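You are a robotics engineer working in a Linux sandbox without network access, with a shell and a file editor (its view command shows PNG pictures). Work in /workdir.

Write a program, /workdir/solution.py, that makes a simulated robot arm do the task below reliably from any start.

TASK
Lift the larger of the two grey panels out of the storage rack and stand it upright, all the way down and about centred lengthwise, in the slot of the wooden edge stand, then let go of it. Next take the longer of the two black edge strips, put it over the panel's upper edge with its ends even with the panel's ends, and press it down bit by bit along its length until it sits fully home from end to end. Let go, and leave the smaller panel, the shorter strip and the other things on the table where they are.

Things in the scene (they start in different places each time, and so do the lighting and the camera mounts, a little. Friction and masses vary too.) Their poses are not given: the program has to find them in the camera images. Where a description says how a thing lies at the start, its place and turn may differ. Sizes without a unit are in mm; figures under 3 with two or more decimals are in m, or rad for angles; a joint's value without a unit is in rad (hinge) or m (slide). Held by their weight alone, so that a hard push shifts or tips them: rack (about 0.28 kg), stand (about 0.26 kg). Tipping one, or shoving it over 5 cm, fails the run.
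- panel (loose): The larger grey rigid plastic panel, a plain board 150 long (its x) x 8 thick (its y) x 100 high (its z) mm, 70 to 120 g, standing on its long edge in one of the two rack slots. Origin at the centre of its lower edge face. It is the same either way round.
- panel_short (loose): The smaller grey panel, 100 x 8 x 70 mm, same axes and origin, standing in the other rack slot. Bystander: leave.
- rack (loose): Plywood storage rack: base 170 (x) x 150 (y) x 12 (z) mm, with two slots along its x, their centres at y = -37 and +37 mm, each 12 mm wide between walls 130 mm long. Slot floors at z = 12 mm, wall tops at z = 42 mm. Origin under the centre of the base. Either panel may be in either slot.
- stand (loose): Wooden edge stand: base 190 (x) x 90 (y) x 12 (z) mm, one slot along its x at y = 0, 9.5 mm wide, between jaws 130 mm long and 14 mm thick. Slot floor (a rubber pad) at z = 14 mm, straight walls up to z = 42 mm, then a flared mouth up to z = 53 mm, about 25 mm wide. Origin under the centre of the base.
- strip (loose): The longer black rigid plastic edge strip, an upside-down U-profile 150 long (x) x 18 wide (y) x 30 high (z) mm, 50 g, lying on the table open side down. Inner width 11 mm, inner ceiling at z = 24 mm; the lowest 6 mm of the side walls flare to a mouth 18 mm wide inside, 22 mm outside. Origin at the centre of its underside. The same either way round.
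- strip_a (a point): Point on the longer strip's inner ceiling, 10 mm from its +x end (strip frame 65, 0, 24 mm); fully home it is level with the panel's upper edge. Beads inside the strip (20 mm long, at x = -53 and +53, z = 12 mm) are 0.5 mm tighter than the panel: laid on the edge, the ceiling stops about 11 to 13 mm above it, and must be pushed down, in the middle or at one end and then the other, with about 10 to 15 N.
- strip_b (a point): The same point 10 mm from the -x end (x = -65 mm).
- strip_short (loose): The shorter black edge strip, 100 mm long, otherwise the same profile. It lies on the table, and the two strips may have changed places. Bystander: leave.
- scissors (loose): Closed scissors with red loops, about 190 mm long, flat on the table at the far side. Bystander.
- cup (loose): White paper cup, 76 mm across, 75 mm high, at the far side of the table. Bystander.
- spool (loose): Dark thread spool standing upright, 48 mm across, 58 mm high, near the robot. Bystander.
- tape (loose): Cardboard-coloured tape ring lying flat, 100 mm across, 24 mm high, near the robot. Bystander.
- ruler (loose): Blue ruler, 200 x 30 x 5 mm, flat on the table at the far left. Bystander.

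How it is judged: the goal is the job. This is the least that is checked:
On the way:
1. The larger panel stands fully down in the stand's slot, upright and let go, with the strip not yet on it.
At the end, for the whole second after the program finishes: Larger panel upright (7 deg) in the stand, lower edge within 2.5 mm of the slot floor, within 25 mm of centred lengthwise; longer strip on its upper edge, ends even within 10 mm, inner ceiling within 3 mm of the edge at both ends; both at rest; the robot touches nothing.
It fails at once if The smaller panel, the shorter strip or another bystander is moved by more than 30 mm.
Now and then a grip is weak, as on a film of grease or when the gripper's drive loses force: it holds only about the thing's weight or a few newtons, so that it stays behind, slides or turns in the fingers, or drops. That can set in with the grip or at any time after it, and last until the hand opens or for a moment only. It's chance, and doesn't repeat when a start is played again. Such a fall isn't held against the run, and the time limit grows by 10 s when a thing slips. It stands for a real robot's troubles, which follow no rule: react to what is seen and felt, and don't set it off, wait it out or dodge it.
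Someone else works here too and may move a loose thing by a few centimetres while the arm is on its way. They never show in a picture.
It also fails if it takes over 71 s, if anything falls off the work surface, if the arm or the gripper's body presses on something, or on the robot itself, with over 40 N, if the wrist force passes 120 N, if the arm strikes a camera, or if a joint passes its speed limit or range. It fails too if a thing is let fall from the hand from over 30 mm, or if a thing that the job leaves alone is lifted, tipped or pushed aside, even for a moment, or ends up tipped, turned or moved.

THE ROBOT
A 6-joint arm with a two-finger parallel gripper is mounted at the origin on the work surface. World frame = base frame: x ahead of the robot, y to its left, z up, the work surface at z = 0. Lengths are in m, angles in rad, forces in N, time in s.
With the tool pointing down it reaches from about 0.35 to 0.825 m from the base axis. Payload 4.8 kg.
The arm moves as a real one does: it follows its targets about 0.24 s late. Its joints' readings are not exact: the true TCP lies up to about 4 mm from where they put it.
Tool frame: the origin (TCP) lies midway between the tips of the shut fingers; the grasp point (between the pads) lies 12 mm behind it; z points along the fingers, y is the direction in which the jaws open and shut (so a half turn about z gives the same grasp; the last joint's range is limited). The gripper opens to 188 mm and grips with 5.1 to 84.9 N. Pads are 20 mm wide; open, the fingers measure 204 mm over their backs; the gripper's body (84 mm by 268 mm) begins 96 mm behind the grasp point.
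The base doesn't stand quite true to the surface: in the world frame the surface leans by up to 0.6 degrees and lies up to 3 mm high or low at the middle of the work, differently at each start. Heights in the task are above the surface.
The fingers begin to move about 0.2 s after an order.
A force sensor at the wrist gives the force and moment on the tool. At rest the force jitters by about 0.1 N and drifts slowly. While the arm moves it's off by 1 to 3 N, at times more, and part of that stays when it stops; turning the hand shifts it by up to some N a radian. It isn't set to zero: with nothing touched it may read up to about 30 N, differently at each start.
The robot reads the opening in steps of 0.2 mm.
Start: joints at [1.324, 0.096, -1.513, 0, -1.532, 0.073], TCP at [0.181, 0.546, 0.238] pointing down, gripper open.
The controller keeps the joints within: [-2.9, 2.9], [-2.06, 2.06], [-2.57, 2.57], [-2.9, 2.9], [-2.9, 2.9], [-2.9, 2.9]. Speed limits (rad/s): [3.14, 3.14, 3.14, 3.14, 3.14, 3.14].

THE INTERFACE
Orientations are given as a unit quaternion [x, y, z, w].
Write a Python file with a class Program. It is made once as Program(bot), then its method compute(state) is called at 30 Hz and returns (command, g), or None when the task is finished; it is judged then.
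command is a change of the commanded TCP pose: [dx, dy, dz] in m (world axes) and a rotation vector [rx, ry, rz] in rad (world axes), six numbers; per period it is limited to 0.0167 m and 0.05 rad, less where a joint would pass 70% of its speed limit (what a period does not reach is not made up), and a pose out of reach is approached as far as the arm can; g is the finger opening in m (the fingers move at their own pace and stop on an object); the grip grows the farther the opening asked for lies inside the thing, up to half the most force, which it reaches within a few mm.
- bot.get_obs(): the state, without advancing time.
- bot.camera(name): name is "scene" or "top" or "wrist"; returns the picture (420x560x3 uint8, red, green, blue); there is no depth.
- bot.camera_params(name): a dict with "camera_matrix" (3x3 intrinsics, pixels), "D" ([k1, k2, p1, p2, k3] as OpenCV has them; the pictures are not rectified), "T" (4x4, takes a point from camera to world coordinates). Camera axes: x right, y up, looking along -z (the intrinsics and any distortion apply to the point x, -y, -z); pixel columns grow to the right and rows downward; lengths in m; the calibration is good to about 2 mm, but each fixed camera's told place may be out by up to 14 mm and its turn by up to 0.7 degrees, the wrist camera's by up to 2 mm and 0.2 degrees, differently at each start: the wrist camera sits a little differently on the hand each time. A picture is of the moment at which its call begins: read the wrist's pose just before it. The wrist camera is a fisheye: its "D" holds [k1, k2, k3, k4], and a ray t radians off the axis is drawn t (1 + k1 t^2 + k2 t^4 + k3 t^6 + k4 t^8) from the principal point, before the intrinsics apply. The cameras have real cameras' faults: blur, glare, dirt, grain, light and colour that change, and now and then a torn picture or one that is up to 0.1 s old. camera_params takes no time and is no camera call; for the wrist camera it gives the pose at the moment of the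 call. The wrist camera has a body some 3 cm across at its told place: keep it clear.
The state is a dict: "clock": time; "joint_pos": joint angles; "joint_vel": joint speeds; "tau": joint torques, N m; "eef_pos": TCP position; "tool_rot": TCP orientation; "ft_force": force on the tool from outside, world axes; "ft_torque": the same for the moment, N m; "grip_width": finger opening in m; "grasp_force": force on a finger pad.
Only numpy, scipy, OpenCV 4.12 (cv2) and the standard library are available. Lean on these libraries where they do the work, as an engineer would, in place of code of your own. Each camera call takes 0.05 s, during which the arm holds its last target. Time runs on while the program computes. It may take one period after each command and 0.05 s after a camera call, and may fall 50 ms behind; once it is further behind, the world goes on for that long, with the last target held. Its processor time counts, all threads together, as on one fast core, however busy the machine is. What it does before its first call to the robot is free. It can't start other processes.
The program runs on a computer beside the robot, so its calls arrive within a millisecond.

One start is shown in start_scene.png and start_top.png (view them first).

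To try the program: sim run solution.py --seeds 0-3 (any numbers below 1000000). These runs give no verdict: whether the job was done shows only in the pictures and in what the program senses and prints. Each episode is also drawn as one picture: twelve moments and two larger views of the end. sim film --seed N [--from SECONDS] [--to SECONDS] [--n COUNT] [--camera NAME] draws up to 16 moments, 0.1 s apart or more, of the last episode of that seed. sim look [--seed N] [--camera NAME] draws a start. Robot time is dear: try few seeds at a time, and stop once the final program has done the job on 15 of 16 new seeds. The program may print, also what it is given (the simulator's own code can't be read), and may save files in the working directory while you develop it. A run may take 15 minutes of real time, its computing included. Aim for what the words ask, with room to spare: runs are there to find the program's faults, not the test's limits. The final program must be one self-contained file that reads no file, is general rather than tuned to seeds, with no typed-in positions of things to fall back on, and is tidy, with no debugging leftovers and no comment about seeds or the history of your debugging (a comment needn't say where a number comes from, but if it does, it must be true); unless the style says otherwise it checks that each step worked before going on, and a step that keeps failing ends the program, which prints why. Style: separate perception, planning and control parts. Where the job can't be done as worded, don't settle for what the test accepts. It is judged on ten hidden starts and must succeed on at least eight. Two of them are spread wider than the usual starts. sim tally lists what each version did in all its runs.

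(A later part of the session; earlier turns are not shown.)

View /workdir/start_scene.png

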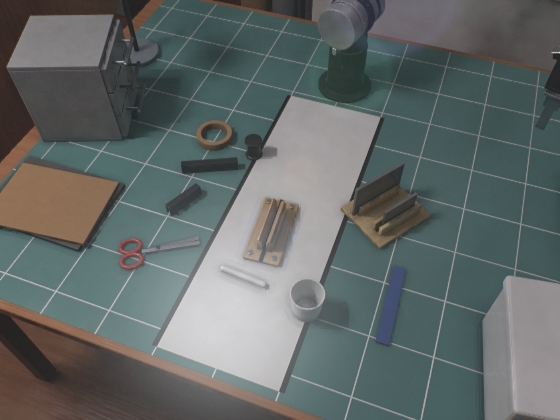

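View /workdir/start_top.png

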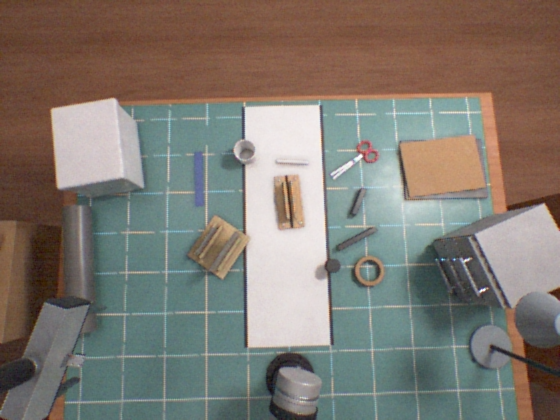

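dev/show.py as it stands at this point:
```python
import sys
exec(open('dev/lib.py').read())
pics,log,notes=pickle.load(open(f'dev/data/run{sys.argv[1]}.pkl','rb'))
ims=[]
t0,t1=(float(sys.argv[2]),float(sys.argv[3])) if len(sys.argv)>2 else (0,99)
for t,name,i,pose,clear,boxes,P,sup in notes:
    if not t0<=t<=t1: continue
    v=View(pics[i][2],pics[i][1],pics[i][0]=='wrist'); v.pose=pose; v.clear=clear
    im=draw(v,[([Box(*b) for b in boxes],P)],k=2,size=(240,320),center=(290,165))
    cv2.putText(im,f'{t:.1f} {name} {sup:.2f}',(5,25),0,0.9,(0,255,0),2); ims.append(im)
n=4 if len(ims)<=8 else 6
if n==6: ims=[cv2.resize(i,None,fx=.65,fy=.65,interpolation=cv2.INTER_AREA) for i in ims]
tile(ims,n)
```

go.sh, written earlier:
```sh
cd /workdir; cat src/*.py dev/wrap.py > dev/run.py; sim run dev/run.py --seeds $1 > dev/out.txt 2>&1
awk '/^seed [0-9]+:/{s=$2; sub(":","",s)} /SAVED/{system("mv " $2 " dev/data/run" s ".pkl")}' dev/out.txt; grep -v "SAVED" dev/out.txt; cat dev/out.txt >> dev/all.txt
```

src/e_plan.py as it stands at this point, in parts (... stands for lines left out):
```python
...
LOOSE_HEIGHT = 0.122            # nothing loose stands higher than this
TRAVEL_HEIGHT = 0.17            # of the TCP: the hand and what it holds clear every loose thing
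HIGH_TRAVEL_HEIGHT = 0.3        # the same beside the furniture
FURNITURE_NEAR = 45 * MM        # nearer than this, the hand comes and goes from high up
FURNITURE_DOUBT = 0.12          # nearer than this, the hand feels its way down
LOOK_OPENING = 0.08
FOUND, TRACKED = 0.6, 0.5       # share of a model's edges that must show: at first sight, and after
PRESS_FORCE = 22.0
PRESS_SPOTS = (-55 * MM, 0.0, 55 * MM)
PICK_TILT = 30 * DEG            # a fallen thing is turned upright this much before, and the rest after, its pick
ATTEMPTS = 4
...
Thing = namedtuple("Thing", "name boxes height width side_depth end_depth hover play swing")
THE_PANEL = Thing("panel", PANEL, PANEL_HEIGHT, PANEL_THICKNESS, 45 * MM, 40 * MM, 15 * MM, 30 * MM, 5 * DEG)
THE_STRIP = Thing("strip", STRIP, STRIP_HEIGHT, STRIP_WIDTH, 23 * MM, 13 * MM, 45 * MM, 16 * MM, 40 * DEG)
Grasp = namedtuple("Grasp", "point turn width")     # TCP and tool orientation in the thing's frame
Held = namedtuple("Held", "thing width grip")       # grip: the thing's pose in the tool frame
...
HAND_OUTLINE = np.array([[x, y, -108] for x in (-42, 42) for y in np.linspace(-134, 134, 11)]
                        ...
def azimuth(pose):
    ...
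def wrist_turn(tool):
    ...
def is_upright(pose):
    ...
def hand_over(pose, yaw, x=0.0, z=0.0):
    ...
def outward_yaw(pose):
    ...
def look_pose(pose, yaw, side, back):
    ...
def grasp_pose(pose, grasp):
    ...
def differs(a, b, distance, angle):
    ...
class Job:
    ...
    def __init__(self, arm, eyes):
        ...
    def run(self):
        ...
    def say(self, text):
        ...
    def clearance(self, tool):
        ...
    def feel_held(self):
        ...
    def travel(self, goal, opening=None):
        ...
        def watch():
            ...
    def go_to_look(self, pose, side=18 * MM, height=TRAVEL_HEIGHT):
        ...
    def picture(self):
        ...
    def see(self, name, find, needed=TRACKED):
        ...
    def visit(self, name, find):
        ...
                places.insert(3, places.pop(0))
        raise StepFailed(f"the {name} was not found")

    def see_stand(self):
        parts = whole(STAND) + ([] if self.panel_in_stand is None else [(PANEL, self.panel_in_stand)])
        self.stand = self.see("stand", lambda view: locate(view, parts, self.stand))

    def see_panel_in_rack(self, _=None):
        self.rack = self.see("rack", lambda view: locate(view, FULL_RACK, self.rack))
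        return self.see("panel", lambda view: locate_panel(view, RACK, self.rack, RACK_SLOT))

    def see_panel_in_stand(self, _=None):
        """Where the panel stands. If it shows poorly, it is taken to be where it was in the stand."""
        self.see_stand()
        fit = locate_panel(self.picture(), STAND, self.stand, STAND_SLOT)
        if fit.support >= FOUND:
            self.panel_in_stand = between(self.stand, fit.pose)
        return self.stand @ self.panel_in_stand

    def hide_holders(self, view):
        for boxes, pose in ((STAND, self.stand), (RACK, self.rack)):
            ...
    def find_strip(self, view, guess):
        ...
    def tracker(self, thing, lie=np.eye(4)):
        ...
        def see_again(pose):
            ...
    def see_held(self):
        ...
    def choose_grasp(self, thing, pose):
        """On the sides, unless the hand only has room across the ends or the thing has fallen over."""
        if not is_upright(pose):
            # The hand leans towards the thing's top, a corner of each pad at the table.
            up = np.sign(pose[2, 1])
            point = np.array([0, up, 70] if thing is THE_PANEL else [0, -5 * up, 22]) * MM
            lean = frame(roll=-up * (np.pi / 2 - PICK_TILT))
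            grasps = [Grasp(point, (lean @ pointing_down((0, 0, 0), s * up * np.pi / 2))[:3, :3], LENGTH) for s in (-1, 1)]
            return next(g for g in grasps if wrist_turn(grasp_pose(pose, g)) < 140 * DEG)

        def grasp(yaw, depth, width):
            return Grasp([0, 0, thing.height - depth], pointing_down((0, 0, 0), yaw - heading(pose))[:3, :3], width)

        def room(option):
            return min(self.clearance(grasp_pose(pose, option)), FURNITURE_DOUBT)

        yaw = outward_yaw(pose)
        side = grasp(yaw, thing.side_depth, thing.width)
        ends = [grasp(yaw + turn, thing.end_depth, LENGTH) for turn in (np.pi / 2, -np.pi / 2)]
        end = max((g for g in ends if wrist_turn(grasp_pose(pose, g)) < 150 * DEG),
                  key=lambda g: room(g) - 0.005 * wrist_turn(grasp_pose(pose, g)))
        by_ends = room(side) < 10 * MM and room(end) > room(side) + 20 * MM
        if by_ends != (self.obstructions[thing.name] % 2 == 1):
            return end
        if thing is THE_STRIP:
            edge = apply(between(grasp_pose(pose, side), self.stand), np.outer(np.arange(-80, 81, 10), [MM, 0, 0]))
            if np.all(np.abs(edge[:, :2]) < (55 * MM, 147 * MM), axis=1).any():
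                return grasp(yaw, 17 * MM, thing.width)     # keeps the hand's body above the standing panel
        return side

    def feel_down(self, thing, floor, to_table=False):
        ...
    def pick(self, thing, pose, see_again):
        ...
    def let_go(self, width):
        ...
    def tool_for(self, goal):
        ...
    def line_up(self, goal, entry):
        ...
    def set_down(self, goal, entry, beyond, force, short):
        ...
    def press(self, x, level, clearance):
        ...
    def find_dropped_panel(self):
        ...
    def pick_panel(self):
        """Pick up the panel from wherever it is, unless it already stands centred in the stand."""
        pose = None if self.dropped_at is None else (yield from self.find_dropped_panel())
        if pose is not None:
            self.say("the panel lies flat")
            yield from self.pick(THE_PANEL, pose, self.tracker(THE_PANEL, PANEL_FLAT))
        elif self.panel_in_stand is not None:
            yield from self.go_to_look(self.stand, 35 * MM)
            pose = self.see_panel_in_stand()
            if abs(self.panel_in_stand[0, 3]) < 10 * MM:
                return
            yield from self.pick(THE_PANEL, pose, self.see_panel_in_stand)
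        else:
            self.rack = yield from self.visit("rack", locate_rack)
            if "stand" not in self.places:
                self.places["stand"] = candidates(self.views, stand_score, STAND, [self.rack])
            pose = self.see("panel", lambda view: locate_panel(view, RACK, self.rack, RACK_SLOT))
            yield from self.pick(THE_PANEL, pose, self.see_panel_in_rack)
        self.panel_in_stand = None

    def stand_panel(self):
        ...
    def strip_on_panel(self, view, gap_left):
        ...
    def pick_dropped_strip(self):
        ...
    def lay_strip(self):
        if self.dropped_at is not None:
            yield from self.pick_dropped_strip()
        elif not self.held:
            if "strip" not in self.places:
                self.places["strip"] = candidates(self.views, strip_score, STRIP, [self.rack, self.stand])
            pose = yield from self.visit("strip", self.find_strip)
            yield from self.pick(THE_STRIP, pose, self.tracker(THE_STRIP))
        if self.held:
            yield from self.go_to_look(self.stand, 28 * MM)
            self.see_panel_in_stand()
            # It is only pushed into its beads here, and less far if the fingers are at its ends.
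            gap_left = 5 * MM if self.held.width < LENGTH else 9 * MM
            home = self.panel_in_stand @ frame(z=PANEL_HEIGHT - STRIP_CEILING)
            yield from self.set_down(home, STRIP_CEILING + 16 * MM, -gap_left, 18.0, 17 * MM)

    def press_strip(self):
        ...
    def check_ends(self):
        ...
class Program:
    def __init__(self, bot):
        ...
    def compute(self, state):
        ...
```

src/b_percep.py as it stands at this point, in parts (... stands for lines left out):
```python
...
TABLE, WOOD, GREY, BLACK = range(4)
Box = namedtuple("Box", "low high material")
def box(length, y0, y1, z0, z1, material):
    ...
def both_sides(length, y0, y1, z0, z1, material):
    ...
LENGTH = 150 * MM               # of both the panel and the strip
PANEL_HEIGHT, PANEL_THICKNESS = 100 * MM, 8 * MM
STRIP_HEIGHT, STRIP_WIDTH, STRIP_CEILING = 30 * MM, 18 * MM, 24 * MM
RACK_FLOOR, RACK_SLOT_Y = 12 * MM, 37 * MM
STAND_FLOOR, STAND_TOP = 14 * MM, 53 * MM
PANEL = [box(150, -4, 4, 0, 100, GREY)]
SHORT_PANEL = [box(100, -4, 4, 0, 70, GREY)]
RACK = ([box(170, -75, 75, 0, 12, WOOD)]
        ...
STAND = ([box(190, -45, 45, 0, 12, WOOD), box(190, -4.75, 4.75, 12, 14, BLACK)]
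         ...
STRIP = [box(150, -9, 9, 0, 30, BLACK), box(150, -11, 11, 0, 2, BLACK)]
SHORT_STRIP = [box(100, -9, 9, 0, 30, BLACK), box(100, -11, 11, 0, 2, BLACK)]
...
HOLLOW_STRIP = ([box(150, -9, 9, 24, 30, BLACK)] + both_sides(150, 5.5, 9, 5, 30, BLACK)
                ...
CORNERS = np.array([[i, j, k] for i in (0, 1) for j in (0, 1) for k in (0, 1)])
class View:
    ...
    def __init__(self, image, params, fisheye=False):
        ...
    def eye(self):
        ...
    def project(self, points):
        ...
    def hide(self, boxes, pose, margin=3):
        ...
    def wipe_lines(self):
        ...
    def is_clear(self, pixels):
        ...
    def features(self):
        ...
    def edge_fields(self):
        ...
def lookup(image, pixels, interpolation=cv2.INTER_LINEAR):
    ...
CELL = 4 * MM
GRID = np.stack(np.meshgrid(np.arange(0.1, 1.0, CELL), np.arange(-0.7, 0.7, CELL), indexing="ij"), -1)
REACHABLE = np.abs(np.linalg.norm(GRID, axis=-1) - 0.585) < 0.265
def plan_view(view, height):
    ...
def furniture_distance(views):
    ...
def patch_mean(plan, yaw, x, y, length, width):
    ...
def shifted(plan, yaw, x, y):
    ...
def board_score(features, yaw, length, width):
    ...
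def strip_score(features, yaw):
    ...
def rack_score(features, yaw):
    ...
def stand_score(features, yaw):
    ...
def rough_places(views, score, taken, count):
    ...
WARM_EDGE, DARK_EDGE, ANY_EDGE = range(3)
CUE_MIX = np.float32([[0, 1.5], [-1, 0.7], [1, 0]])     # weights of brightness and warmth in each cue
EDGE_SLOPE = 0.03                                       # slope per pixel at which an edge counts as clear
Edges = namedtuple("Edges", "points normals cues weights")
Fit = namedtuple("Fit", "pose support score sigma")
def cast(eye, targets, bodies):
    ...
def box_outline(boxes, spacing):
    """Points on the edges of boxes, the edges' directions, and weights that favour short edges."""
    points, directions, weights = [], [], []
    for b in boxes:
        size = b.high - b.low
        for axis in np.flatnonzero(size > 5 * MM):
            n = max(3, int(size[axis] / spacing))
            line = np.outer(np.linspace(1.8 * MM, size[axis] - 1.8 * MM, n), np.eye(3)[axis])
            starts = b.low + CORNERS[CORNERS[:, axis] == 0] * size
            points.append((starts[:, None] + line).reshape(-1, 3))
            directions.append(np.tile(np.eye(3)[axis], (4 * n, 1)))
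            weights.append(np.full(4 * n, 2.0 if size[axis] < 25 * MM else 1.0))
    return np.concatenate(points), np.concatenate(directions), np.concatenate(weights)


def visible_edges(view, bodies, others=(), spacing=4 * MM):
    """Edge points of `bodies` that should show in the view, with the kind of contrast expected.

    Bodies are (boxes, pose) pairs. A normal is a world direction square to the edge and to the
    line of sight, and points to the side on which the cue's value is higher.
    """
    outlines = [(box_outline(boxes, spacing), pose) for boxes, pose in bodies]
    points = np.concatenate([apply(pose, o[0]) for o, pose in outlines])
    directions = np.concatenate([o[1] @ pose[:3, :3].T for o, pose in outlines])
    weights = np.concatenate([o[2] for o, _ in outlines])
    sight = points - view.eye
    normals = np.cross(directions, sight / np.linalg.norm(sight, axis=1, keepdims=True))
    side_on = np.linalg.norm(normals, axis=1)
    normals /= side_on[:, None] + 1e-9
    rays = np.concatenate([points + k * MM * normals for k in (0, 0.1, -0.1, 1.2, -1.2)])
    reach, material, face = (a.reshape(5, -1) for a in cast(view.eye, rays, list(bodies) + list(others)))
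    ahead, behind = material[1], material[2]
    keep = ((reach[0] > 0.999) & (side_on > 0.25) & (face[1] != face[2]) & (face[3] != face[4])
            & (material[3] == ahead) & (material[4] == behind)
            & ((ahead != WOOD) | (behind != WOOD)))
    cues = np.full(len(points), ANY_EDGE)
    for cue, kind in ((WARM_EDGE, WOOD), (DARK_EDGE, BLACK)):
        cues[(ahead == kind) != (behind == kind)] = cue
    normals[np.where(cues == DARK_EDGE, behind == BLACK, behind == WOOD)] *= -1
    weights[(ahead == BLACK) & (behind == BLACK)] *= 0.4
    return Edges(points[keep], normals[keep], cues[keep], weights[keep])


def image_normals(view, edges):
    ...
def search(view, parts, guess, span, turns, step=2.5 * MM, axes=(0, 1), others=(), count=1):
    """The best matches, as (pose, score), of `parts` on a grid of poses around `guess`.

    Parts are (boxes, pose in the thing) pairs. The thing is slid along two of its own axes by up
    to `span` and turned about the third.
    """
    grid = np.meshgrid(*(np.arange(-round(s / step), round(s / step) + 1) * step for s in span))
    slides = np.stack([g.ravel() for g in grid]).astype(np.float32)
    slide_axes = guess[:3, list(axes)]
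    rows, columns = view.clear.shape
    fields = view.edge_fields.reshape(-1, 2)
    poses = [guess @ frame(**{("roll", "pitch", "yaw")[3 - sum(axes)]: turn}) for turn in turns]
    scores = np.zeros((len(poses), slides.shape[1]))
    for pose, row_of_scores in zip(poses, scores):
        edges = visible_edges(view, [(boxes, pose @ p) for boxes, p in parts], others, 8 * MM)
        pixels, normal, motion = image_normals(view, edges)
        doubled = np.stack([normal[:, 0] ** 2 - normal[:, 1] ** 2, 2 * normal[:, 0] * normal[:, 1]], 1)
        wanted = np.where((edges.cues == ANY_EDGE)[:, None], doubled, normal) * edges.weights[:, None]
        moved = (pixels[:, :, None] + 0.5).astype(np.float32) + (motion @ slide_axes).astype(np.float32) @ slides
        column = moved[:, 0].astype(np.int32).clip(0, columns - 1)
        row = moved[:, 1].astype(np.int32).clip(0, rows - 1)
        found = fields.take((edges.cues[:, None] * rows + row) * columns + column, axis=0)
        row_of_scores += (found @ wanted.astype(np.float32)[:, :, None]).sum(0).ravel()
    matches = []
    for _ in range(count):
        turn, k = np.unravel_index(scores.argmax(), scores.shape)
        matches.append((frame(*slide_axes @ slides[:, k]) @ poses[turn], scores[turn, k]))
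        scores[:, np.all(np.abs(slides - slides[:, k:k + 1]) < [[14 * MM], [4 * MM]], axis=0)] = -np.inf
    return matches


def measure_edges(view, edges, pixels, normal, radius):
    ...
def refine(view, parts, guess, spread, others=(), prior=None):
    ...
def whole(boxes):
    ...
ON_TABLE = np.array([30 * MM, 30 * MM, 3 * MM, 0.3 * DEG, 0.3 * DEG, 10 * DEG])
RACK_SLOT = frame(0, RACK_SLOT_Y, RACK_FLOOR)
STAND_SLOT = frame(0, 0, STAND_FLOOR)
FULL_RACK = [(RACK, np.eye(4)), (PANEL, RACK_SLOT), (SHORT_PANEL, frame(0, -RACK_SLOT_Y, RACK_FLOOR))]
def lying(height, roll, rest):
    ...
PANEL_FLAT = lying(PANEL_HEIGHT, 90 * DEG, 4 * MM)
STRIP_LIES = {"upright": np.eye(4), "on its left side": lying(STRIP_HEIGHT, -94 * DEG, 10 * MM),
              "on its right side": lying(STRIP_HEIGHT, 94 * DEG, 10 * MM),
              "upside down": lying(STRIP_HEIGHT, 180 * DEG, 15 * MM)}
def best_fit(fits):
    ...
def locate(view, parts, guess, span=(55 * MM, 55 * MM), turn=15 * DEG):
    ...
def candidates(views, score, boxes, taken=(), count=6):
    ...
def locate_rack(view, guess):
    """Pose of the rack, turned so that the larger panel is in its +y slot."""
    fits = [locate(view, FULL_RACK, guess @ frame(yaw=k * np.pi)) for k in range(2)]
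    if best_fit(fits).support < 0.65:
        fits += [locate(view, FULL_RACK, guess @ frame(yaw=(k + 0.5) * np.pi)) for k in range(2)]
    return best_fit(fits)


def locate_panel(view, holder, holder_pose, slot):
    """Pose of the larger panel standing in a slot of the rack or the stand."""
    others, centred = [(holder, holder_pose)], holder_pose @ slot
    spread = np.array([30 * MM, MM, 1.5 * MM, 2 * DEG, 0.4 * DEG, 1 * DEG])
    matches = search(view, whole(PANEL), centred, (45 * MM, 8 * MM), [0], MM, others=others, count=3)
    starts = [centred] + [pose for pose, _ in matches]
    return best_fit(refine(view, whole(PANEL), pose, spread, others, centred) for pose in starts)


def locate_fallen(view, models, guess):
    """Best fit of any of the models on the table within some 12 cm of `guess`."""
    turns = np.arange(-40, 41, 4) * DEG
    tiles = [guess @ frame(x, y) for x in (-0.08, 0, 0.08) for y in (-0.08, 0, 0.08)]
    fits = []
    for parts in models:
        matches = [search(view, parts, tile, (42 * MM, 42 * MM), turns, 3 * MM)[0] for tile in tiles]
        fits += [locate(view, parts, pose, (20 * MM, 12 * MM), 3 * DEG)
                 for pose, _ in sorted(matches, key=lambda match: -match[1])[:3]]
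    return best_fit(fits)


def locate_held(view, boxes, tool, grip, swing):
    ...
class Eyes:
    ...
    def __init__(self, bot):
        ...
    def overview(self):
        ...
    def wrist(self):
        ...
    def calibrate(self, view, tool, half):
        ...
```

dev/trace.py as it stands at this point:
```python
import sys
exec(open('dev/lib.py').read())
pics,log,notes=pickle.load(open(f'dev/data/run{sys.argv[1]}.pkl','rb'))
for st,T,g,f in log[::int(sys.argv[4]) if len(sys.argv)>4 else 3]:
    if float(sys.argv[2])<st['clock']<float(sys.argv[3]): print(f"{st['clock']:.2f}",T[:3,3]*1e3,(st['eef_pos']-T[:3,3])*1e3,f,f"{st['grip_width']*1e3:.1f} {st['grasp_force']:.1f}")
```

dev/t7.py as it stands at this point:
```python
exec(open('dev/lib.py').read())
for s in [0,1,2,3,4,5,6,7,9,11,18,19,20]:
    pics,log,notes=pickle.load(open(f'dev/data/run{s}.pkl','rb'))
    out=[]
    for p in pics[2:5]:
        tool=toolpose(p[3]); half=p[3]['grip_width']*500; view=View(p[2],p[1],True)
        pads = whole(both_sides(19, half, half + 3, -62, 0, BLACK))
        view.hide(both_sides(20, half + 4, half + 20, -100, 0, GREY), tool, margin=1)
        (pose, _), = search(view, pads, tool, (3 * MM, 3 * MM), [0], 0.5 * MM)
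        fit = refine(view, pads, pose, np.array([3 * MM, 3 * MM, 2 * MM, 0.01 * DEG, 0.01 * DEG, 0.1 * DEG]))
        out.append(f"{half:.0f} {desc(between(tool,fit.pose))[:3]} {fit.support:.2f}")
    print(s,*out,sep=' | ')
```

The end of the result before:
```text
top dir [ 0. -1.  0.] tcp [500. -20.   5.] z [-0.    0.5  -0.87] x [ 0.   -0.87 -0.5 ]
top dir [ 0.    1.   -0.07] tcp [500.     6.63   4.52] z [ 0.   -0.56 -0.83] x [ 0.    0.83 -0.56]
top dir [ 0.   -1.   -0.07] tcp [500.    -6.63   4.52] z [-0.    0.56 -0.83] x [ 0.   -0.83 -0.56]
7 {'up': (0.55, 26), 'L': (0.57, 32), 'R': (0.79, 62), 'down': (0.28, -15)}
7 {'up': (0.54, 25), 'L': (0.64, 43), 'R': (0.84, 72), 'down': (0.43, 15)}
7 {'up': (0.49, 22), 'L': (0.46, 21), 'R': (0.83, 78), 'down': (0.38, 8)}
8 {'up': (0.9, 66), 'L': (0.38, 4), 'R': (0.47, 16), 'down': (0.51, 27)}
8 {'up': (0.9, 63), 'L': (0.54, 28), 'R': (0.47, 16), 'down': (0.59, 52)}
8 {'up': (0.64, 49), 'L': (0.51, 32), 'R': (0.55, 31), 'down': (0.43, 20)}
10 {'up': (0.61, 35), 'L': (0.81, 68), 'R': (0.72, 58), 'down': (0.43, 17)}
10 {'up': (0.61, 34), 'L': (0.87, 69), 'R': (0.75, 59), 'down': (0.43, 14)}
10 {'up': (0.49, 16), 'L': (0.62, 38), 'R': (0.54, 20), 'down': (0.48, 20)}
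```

```bash
cd /workdir; sed -i 's/LENGTH) for s in (-1, 1)\]/LENGTH) for s in (1, -1)]/' src/e_plan.py; bash dev/go.sh 10 dev/inj_strip.py | awk '/INJECT/{p=1} p||/^seed|peaks/'; bash dev/go.sh 11 dev/inj_panel.py | awk '/INJECT/{p=1} p||/^seed|peaks/'
```

```text
seed 10: ran (34.28 s, 4.07 s of it while the program computed)
  peaks (forces smoothed over 0.04 s; joint_speed as a share of its limit): {'wrist_N': 3.18, 'joint_speed': 0.19}
seed 10 drawn, picture: /workdir/pics/film_29_10.png
seed 11: ran (59.08 s, 3.76 s of it while the program computed)
  peaks (forces smoothed over 0.04 s; joint_speed as a share of its limit): {'wrist_N': 28.52, 'joint_speed': 0.52}
    INJECT drop 10.2833
     10.9 s  standing the panel: the panel has dropped from the fingers
        12.2 panel  [318.35 337.32   8.21 179.79   0.08  -2.89] sup 0.39 sc 5 [1.12 0.95 1.35]
        12.2 fallen [ 469.38  114.87   -3.05 -163.45    0.     -0.  ] sup 0.84 sc 61 [0.42 0.35 1.63]
     12.2 s  the panel lies flat
        15.4 panel  [ 483.62   68.41    0.76 -163.5    -0.     89.99] sup 0.92 sc 73 [0.31 0.25 0.78]
        17.8 lower lim 8.0 floor -4.2 at 3.1 contact [-2.41 -0.22 10.25]
        19.2 held   [  58.3     0.37   36.67   90.22    0.03 -120.01] sup 0.83 sc 58 [0.25 0.22 0.51]
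        21.2 stand  [500.74  11.89  -3.48   6.71   0.     0.1 ] sup 0.85 sc 98 [0.36 0.25 1.17]
        21.2 held   [  58.41    0.52   37.41   90.31    0.04 -120.09] sup 0.86 sc 62 [0.26 0.21 0.5 ]
        23.6 held   [  58.77    0.5    38.17   90.33    0.04 -120.2 ] sup 0.85 sc 61 [0.28 0.22 0.52]
        23.6 stand  [500.79  16.34  -4.04   7.32  -0.01   0.03] sup 0.66 sc 59 [0.25 0.58 0.48]
        24.5 held   [  58.72    0.52   38.48   90.38    0.05 -120.27] sup 0.87 sc 63 [0.27 0.22 0.53]
        24.5 stand  [500.82  16.14  -3.86   7.44   0.03  -0.02] sup 0.53 sc 40 [0.26 0.57 0.5 ]
        26.0 lower lim 7.0 floor 70.3 at 110.3 contact [-0.63 -2.47 10.32]
        26.0 ROCK
        28.3 lower lim 7.0 floor 70.3 at 82.4 contact [-1.46 -2.98 11.58]
        32.1 stand  [500.74  13.12  -4.12   7.52   0.05  -0.64] sup 0.81 sc 129 [0.39 0.23 1.18]
        32.1 panel  [499.69  13.36  10.     7.62   0.04  -0.71] sup 0.82 sc 47 [1.   0.72 1.49]
        34.1 lower lim 22.0 floor 97.9 at 113.1 contact [-2.22 -0.22 24.39]
     34.7 s  standing the panel: done
        37.2 strip  [ 511.85 -245.44   -2.14   45.59    0.     -0.04] sup 0.91 sc 62 [0.68 0.24 2.09]
        37.2 short  [ 529.66 -227.24   -1.87   45.59    0.     -0.07] sup 0.87 sc 41 [0.96 0.28 2.73]
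        38.7 strip  [ 512.   -244.77   -1.26   45.7     0.03   -0.05] sup 0.83 sc 67 [0.47 0.19 2.19]
        40.2 lower lim 8.0 floor 9.0 at 10.3 free [-0.03 -0.02 -0.69]
        41.4 held   [ -0.32  -0.13   7.46  -0.06  -0.02 179.99] sup 0.89 sc 36 [0.35 0.18 0.96]
        43.9 stand  [500.43  13.01  -4.79   7.39   0.05  -0.65] sup 0.90 sc 120 [0.38 0.26 1.15]
        43.9 panel  [500.51  13.42   9.62   7.52   0.06  -0.68] sup 0.88 sc 56 [0.91 0.61 1.37]
        43.9 held   [ -0.72  -0.13   7.63  -0.04  -0.02 179.98] sup 0.85 sc 33 [0.35 0.19 0.98]
        45.2 held   [ -0.66  -0.22   7.9   -0.04  -0.04 179.97] sup 0.59 sc 16 [0.4  0.22 0.96]
        45.2 stand  [499.77  13.21  -3.91   7.35   0.06  -0.65] sup 0.93 sc 63 [0.42 0.28 1.58]
        46.9 lower lim 18.0 floor 102.6 at 106.2 free [-0.21  0.12 10.72]
     47.4 s  laying the strip: done
        50.6 lower lim 22.0 floor 107.1 at 119.8 contact [-7.99  0.   26.82]
        53.0 lower lim 22.0 floor 107.1 at 119.3 contact [-0.44  0.29 24.66]
        55.2 lower lim 22.0 floor 107.1 at 119.6 contact [-2.06  0.58 25.85]
     55.8 s  gaps under the strip: 0.7, 0.2, 0.5 mm
     55.8 s  pressing the strip: done
        57.4 stand  [497.99  12.78  -4.14   7.33   0.04  -0.65] sup 0.63 sc 52 [0.46 0.25 1.21]
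        57.4 strip  [498.65  14.08  87.31   7.61   0.05  -0.66] sup 0.88 sc 58 [0.41 0.19 1.19]
     57.4 s  the ends are 0.6 mm from even
     57.4 s  checking its ends: done
    WEAKFORCE (18.0, 6) (18.1, 5) (18.3, 3) 12
    JOINTS [-0.48 -0.42 -2.03 -0.52 -1.83 -1.26] [ 1.32  0.5  -1.51  0.82 -1.1   2.26]
seed 11 drawn, picture: /workdir/pics/film_30_11.png
1 run
```

```bash
cd /workdir; awk '/^seed 10: ran \(34/,/drawn/' dev/all.txt; python3 dev/show.py 10 0 14
```

View /workdir/dev/m.png

```text
seed 10: ran (34.28 s, 4.07 s of it while the program computed)
  peaks (forces smoothed over 0.04 s; joint_speed as a share of its limit): {'wrist_N': 3.18, 'joint_speed': 0.19}
  printed:
         3.4 rack   [ 376.04  276.17    5.01 -167.87   -0.06   -0.34] sup 0.80 sc 172 [0.31 0.19 0.73]
         3.4 panel  [ 385.79  240.37   16.82 -167.86   -0.06   -0.4 ] sup 0.86 sc 57 [0.72 0.76 1.12]
         5.7 rack   [ 376.5   275.91    5.69 -167.84   -0.07   -0.26] sup 0.83 sc 163 [0.29 0.19 0.63]
         5.7 panel  [ 407.4   244.45   17.47 -167.74   -0.08   -0.13] sup 0.78 sc 62 [0.74 0.32 1.01]
         7.2 rack   [ 376.34  275.85    5.72 -167.78   -0.08   -0.24] sup 0.83 sc 147 [0.29 0.2  0.76]
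         7.2 panel  [ 417.16  246.69   17.47 -167.95   -0.09   -0.23] sup 0.74 sc 51 [0.95 0.37 1.47]
         8.7 rack   [ 376.1   275.81    5.6  -167.81   -0.16   -0.26] sup 0.80 sc 131 [0.31 0.22 0.81]
         8.7 panel  [ 398.39  242.3    17.32 -167.82   -0.25   -0.04] sup 0.82 sc 51 [0.66 0.33 1.48]
        10.1 rack   [ 376.55  275.9     5.64 -167.87   -0.22   -0.23] sup 0.85 sc 156 [0.28 0.2  0.69]
        10.1 panel  [ 385.4   239.66   17.44 -167.95   -0.26   -0.08] sup 0.89 sc 60 [0.63 0.31 1.48]
     10.1 s  standing the panel: the panel does not stay in one place
        11.8 rack   [ 375.94  276.18    5.56 -167.76   -0.08   -0.39] sup 0.81 sc 173 [0.29 0.2  0.69]
        11.8 panel  [ 385.73  240.48   16.84 -167.98   -0.08   -0.52] sup 0.83 sc 52 [0.74 0.76 1.14]
        13.1 rack   [ 376.28  275.91    5.56 -167.83   -0.08   -0.33] sup 0.82 sc 161 [0.28 0.19 0.63]
        13.1 panel  [ 407.74  244.39   17.46 -167.93   -0.1    -0.08] sup 0.79 sc 63 [0.76 0.32 1.02]
        14.5 rack   [ 376.4   275.93    5.43 -167.79   -0.12   -0.3 ] sup 0.83 sc 146 [0.31 0.2  0.76]
        14.5 panel  [ 385.52  239.62   17.19 -168.     -0.21   -0.06] sup 0.88 sc 56 [0.72 0.32 1.48]
        15.9 rack   [ 376.54  275.93    5.59 -167.77   -0.19   -0.27] sup 0.83 sc 166 [0.28 0.18 0.63]
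        15.9 panel  [ 406.87  244.61   17.63 -167.68   -0.22   -0.31] sup 0.78 sc 62 [0.77 0.32 1.06]
        17.4 rack   [ 376.28  275.85    5.74 -167.79   -0.2    -0.25] sup 0.84 sc 151 [0.28 0.2  0.76]
        17.4 panel  [ 398.08  242.44   17.43 -167.73   -0.24   -0.13] sup 0.80 sc 54 [0.6  0.35 1.48]
     17.4 s  standing the panel: the panel does not stay in one place
        19.0 rack   [ 375.93  276.19    5.65 -167.81   -0.07   -0.4 ] sup 0.80 sc 170 [0.29 0.2  0.68]
        19.0 panel  [ 385.7   240.46   16.77 -167.96   -0.07   -0.52] sup 0.84 sc 53 [0.75 0.75 1.16]
        20.4 rack   [ 376.28  275.9     5.56 -167.85   -0.07   -0.32] sup 0.82 sc 159 [0.28 0.19 0.64]
        20.4 panel  [ 407.7   244.44   17.45 -167.87   -0.09   -0.11] sup 0.79 sc 63 [0.76 0.32 1.04]
        21.8 rack   [ 376.44  275.93    5.42 -167.79   -0.08   -0.31] sup 0.82 sc 143 [0.31 0.2  0.77]
        21.8 panel  [ 385.54  239.63   17.17 -167.94   -0.19   -0.07] sup 0.88 sc 57 [0.71 0.32 1.48]
        23.3 rack   [ 376.53  275.9     5.66 -167.82   -0.1    -0.26] sup 0.83 sc 164 [0.28 0.19 0.63]
        23.3 panel  [ 407.12  244.42   17.84 -167.73   -0.14   -0.14] sup 0.78 sc 62 [0.75 0.31 1.03]
        24.7 rack   [ 376.29  275.82    5.79 -167.79   -0.09   -0.23] sup 0.82 sc 146 [0.28 0.2  0.76]
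        24.7 panel  [ 385.68  239.86   17.54 -167.84   -0.16   -0.18] sup 0.86 sc 54 [0.72 0.36 1.48]
     24.7 s  standing the panel: the panel does not stay in one place
        26.5 rack   [ 375.73  276.15    5.9  -167.81   -0.07   -0.4 ] sup 0.80 sc 168 [0.29 0.2  0.69]
        26.5 panel  [ 385.73  240.5    17.01 -167.99   -0.07   -0.52] sup 0.85 sc 53 [0.74 0.76 1.15]
        27.9 rack   [ 376.24  275.9     5.56 -167.78   -0.09   -0.31] sup 0.84 sc 165 [0.28 0.19 0.63]
        27.9 panel  [ 407.53  244.55   17.52 -167.78   -0.12   -0.17] sup 0.80 sc 65 [0.77 0.31 1.04]
        29.4 rack   [ 376.37  275.88    5.72 -167.76   -0.09   -0.26] sup 0.82 sc 144 [0.29 0.2  0.76]
        29.4 panel  [ 417.09  246.72   17.47 -167.88   -0.11   -0.22] sup 0.74 sc 51 [0.91 0.38 1.47]
        30.9 rack   [ 375.97  275.79    5.54 -167.78   -0.13   -0.26] sup 0.81 sc 132 [0.3  0.21 0.81]
        30.9 panel  [ 398.4   242.38   17.25 -167.78   -0.25   -0.09] sup 0.81 sc 50 [0.72 0.34 1.48]
        32.3 rack   [ 376.53  275.9     5.66 -167.86   -0.19   -0.23] sup 0.85 sc 157 [0.29 0.19 0.68]
        32.3 panel  [ 385.39  239.7    17.46 -167.91   -0.23   -0.09] sup 0.87 sc 57 [0.7  0.33 1.48]
     32.3 s  standing the panel: the panel does not stay in one place
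     33.0 s  giving up: standing the panel failed 4 times
    JOINTS [ 0.62 -0.3  -2.01 -0.01 -1.53  0.07] [ 1.33  0.1  -1.51  0.   -1.33  0.53]
    SAVED dev/data/r_394343.pkl
seed 10 drawn, picture: /workdir/pics/film_29_10.png
```

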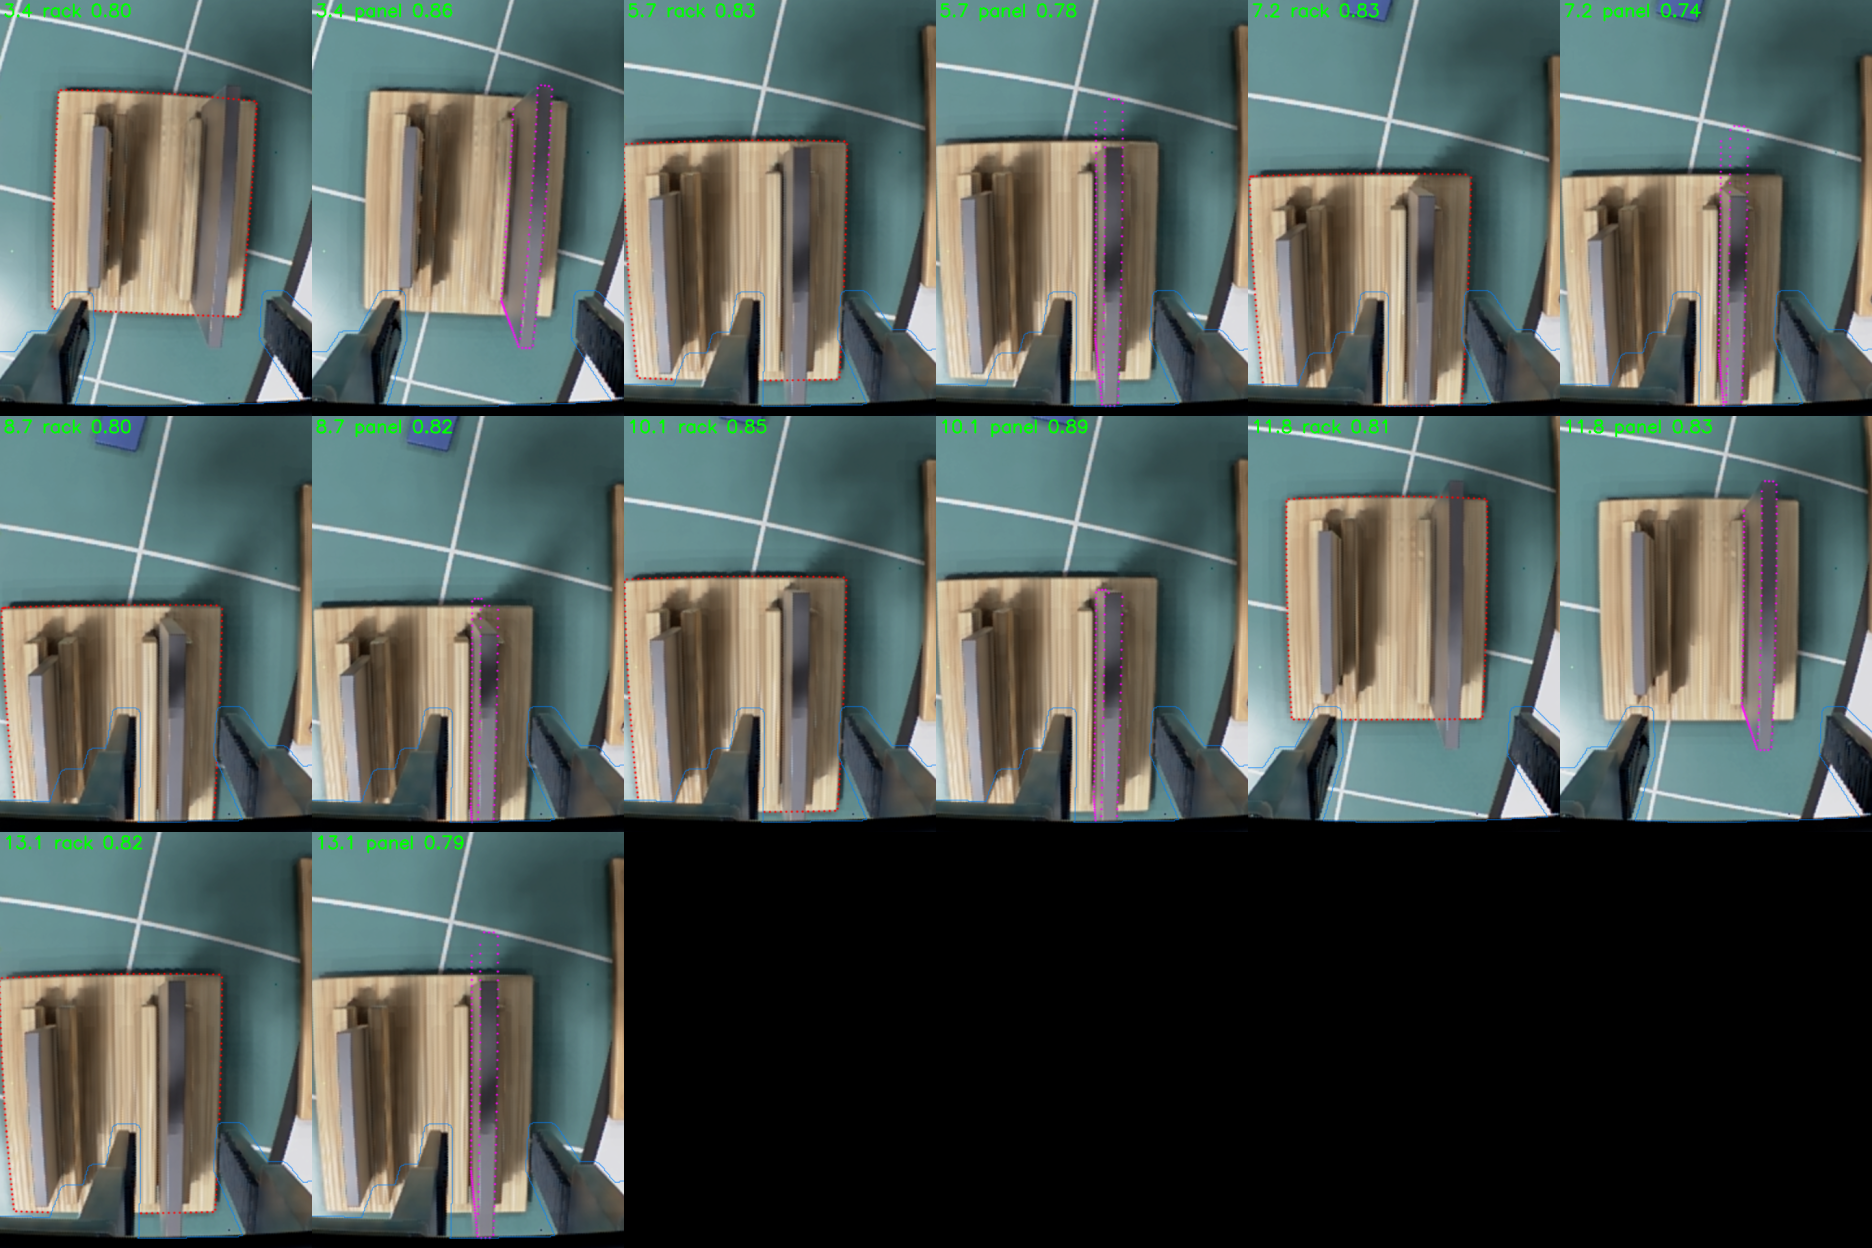

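```bash
cd /workdir; python3 - <<'E'
s=open('src/b_percep.py').read()
s=s.replace("normals[keep], cues[keep], weights[keep])","normals[keep], cues[keep], (weights * side_on)[keep])")
a=s.index('def locate_panel('); b=s.index('def locate_fallen')
s=s[:a]+'''def locate_panel(view, holder, holder_pose, slot, span=45 * MM):
    """Pose of the larger panel in the rack or the stand, within `span` of the pose `slot` in it."""
    others, centred = [(holder, holder_pose)], holder_pose @ slot
    spread = np.array([span, MM, 1.5 * MM, 2 * DEG, 0.4 * DEG, 1 * DEG])
    matches = search(view, whole(PANEL), centred, (span, min(span, 8 * MM)), [0], MM, others=others, count=3)
    fits = [refine(view, whole(PANEL), pose, spread, others, centred) for pose, _ in [(centred, 0)] + matches]
    return max(fits, key=lambda fit: fit.score + 100 * fit.support)


'''+s[b:]
s=s.replace('''        scores[:, np.all(''','''        if count > 1:
            scores[:, np.all(''') if 0 else s
s=s.replace('''        matches.append((frame(*slide''','''        if scores[turn, k] == -np.inf:
            break
        matches.append((frame(*slide''')
open('src/b_percep.py','w').write(s)
s=open('src/e_plan.py').read()
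s=s.replace('''    def see_panel_in_rack(self, _=None):
        self.rack = self.see("rack", lambda view: locate(view, FULL_RACK, self.rack))
        return self.see("panel", lambda view: locate_panel(view, RACK, self.rack, RACK_SLOT))

    def see_panel_in_stand(self, _=None):
        """Where the panel stands. If it shows poorly, it is taken to be where it was in the stand."""
        self.see_stand()
        fit = locate_panel(self.picture(), STAND, self.stand, STAND_SLOT)
''','''    def see_panel_in_rack(self, panel):
        """Where the panel stands now, given where it stood: it moves with the rack."""
        slot = between(self.rack, panel)
        self.rack = self.see("rack", lambda view: locate(view, FULL_RACK, self.rack))
        return self.see("panel", lambda view: locate_panel(view, RACK, self.rack, slot, 4 * MM))

    def see_panel_in_stand(self, span=45 * MM):
        """Where the panel stands. If it shows poorly, it is taken to be where it was in the stand."""
        self.see_stand()
        fit = locate_panel(self.picture(), STAND, self.stand, self.panel_in_stand, span)
''')
s=s.replace("self.pick(THE_PANEL, pose, self.see_panel_in_stand)","self.pick(THE_PANEL, pose, lambda _: self.see_panel_in_stand(4 * MM))")
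s=s.replace('''            yield from self.go_to_look(self.stand, 28 * MM)
            self.see_panel_in_stand()''','''            yield from self.go_to_look(self.stand, 28 * MM)
            self.see_panel_in_stand(4 * MM)''')
open('src/e_plan.py','w').write(s)
E
cat > dev/t10.py <<'E'
exec(open('dev/lib.py').read())
r=np.random.default_rng(0)
for s in [0,1,3,4,5,6,9,10,11,18,19]:
    pics,log,notes=pickle.load(open(f'dev/data/run{s}.pkl','rb'))
    out=[]
    for k,(t,name,i,pose,clear,boxes,P,sup) in enumerate(notes):
        v=View(pics[i][2],pics[i][1],True); v.pose=pose; v.clear=clear
        if name=='panel' and notes[k-1][1] in('rack','stand'):
            H=notes[k-1][6]; B,S=(RACK,RACK_SLOT) if notes[k-1][1]=='rack' else (STAND,STAND_SLOT)
            f=locate_panel(v,B,H,S@frame(r.uniform(-.02,.02))); out.append(f"{notes[k-1][1][0]} {between(H,f.pose)[0,3]*1e3:.0f} ({f.support:.2f})")
        if name=='strip' and P[2,3]<.03:
            e=[desc(between(P,locate(v,whole(STRIP),P@frame(r.uniform(-.035,.035),r.uniform(-.004,.004)),(.05,.008),6*DEG).pose))[0].round() for _ in range(4)]; out.append(f"strip {np.array(e)}")
    print(s,*out,sep=' | ')
E
python3 dev/t10.py
```

```text
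0 | r -3 (0.65) | r -4 (0.76) | s 1 (0.83) | strip [0. 0. 0. 0.] | strip [-0. -0.  0.  0.] | s 2 (0.61)
1 | strip [0. 0. 0. 0.] | strip [-0. -0. -0. -0.]
3 | r 0 (0.90) | r 7 (0.88) | s -1 (0.87) | strip [0. 0. 0. 0.] | strip [ 0. -0.  0.  0.] | s 0 (0.68)
4 | r 1 (0.86) | r 7 (0.90) | s 0 (0.95) | strip [0. 0. 0. 0.] | strip [0. 0. 0. 0.] | s 0 (0.69)
5 | r -3 (0.89) | r -1 (0.89) | s 3 (0.79) | strip [0. 0. 0. 0.] | strip [-0. -0.  0. -0.] | s 15 (0.50)
6 | r -13 (0.86) | r 18 (0.68) | s -8 (0.73) | strip [-8. -5. -8. -8.] | strip [0. 0. 0. 0.] | strip [-0.  0. -0. -0.] | s 1 (0.80)
9 | r 3 (0.88) | r 3 (0.89) | s 1 (0.86) | strip [0. 0. 0. 0.] | strip [0. 0. 0. 0.] | s 3 (0.78)
10 | r -2 (0.88) | r 7 (0.83) | r -12 (0.79) | r -15 (0.83) | r -1 (0.90) | r -2 (0.85) | r -24 (0.80) | r -1 (0.89) | r -7 (0.83) | r -14 (0.81) | r -2 (0.85) | r -2 (0.86) | r -1 (0.89) | r -7 (0.84) | r -2 (0.86) | r -2 (0.86) | r -2 (0.89) | r -2 (0.82) | r -15 (0.83) | r -1 (0.88)
11 | r 12 (0.71) | r 4 (0.78) | s -1 (0.81) | strip [0. 0. 0. 0.] | strip [-0. -0. -0. -0.] | s -1 (0.89)
18 | r -3 (0.85) | r -2 (0.78) | r -3 (0.86) | r -2 (0.79) | s -0 (0.93) | strip [0. 0. 0. 0.] | strip [-0. -0.  0.  0.] | s -0 (0.70)
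19 | r 2 (0.83) | r 3 (0.89) | s -0 (0.85) | strip [0. 0. 0. 0.] | strip [ 0. -0. -0. -0.] | s 0 (0.84)
```

```bash
cd /workdir; python3 - <<'E'
s=open('src/b_percep.py').read()
s=s.replace('''    fits = [refine(view, whole(PANEL), pose, spread, others, centred) for pose, _ in [(centred, 0)] + matches]
    return max(fits, key=lambda fit: fit.score + 100 * fit.support)
''','''    fit = best_fit(refine(view, whole(PANEL), pose, spread, others, centred) for pose, _ in [(centred, 0)] + matches)
    # The long edges have fixed it sideways; only its ends can place it lengthwise.
    start = fit.pose @ frame(x=between(fit.pose, centred)[0, 3])
    ends = search(view, whole(PANEL), start, (span, 0), [0], MM, others=others, count=3)
    fits = [refine(view, whole(PANEL), pose, spread, others, centred) for pose, _ in ends]
    return max(fits + [fit], key=lambda f: f.score + 100 * f.support)
''')
s=s.replace("2.0 if size[axis] < 25 * MM else 1.0","4.0 if size[axis] < 10 * MM else 2.0 if size[axis] < 25 * MM else 1.0")
open('src/b_percep.py','w').write(s)
E
python3 dev/t10.py | cut -c1-330
```

```text
0 | r -3 (0.63) | r -4 (0.77) | s 1 (0.82) | strip [0. 0. 0. 0.] | strip [-0. -0.  0.  0.] | s 1 (0.68)
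1 | strip [0. 0. 0. 0.] | strip [-0. -0. -0. -0.]
3 | r 0 (0.91) | r 7 (0.88) | s 0 (0.84) | strip [0. 0. 0. 0.] | strip [ 0. -0.  0.  0.] | s 0 (0.69)
4 | r 1 (0.87) | r 7 (0.90) | s 0 (0.96) | strip [0. 0. 0. 0.] | strip [0. 0. 0. 0.] | s 0 (0.71)
5 | r -3 (0.89) | r -1 (0.90) | s -1 (0.86) | strip [0. 0. 0. 0.] | strip [-0. -0.  0. -0.] | s 1 (0.62)
6 | r -13 (0.82) | r -5 (0.79) | s 0 (0.81) | strip [-8. -5. -8. -8.] | strip [0. 0. 0. 0.] | strip [-0.  0. -0. -0.] | s 1 (0.79)
9 | r 3 (0.89) | r 3 (0.89) | s 1 (0.88) | strip [0. 0. 0. 0.] | strip [0. 0. 0. 0.] | s -1 (0.89)
10 | r -2 (0.89) | r -5 (0.85) | r -10 (0.80) | r -15 (0.84) | r -1 (0.90) | r -10 (0.69) | r -24 (0.82) | r -1 (0.89) | r -7 (0.83) | r -14 (0.83) | r -2 (0.87) | r 6 (0.79) | r -1 (0.88) | r -23 (0.81) | r -1 (0.86) | r -13 (0.72) | r -5 (0.87) | r -2 (0.80) | r -15 (0.85) | r -1 (0.88)
11 | r 12 (0.70) | r 4 (0.79) | s -1 (0.83) | strip [0. 0. 0. 0.] | strip [-0. -0. -0. -0.] | s -0 (0.87)
18 | r -3 (0.85) | r -2 (0.79) | r -3 (0.86) | r -1 (0.71) | s -0 (0.93) | strip [0. 0. 0. 0.] | strip [-0. -0.  0.  0.] | s -0 (0.72)
19 | r 16 (0.62) | r 3 (0.89) | s -0 (0.86) | strip [0. 0. 0. 0.] | strip [ 0. -0. -0. -0.] | s 0 (0.85)
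```

```bash
cd /workdir; cat > dev/t11.py <<'E'
exec(open('dev/lib.py').read())
ims=[]
for s,k in [(19,1),(6,1),(10,1),(10,3)]:
    pics,log,notes=pickle.load(open(f'dev/data/run{s}.pkl','rb'))
    t,name,i,pose,clear,boxes,P,sup=notes[k]; H=notes[k-1][6]
    v=View(pics[i][2],pics[i][1],True); v.pose=pose; v.clear=clear
    f=locate_panel(v,RACK,H,RACK_SLOT); print(s,desc(between(H,f.pose)),f.support)
    for x0 in (0,16):
        print([(round(between(H,p)[0,3]*1e3),round(float(sc))) for p,sc in search(v,whole(PANEL),f.pose@frame(x0*MM),(.045,0),[0],MM,others=[(RACK,H)],count=4)])
    print([round(float(search(v,whole(PANEL),f.pose@frame(x*MM),(0,0),[0],MM,others=[(RACK,H)])[0][1])) for x in range(-20,21,2)])
    ims.append(draw(v,[(PANEL,f.pose)],[(RACK,H)],k=4,size=(100,300)))
tile(ims,4)
E
python3 dev/t11.py
```

View /workdir/dev/m.png

```text
19 [ 2.07 37.1  11.13  0.1   0.01 -0.09] 0.8487252428281309
[(2, 29), (-12, 18), (17, 15), (-29, 14)]
[(17, 18), (-5, 18), (-19, 16), (31, 14)]
[17, 19, 18, 19, 18, 17, 20, 19, 17, 21, 29, 21, 18, 17, 17, 18, 16, 18, 18, 17, 16]
6 [-3.2  36.83 12.1   0.13 -0.01 -0.03] 0.895635803351009
[(-3, 26), (-17, 19), (11, 18), (-31, 16)]
[(10, 25), (24, 21), (-11, 20), (39, 17)]
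[24, 24, 24, 23, 22, 25, 23, 22, 23, 24, 26, 24, 22, 25, 22, 23, 25, 25, 24, 22, 21]
10 [-1.96 36.95 12.13 -0.02 -0.01 -0.06] 0.890392882735707
[(-12, 26), (2, 20), (33, 18), (-28, 15)]
[(-11, 27), (34, 19), (10, 19), (-25, 16)]
[16, 15, 15, 20, 25, 26, 21, 19, 19, 20, 22, 21, 21, 19, 19, 18, 19, 18, 17, 18, 20]
10 [-1.12 37.21 11.92  0.05 -0.01  0.13] 0.8773934282539743
[(-1, 37), (-24, 36), (14, 21), (-41, 21)]
[(-4, 36), (-27, 34), (14, 25), (28, 17)]
[27, 26, 25, 24, 26, 24, 27, 34, 33, 27, 37, 32, 26, 26, 26, 26, 25, 24, 25, 24, 21]
```

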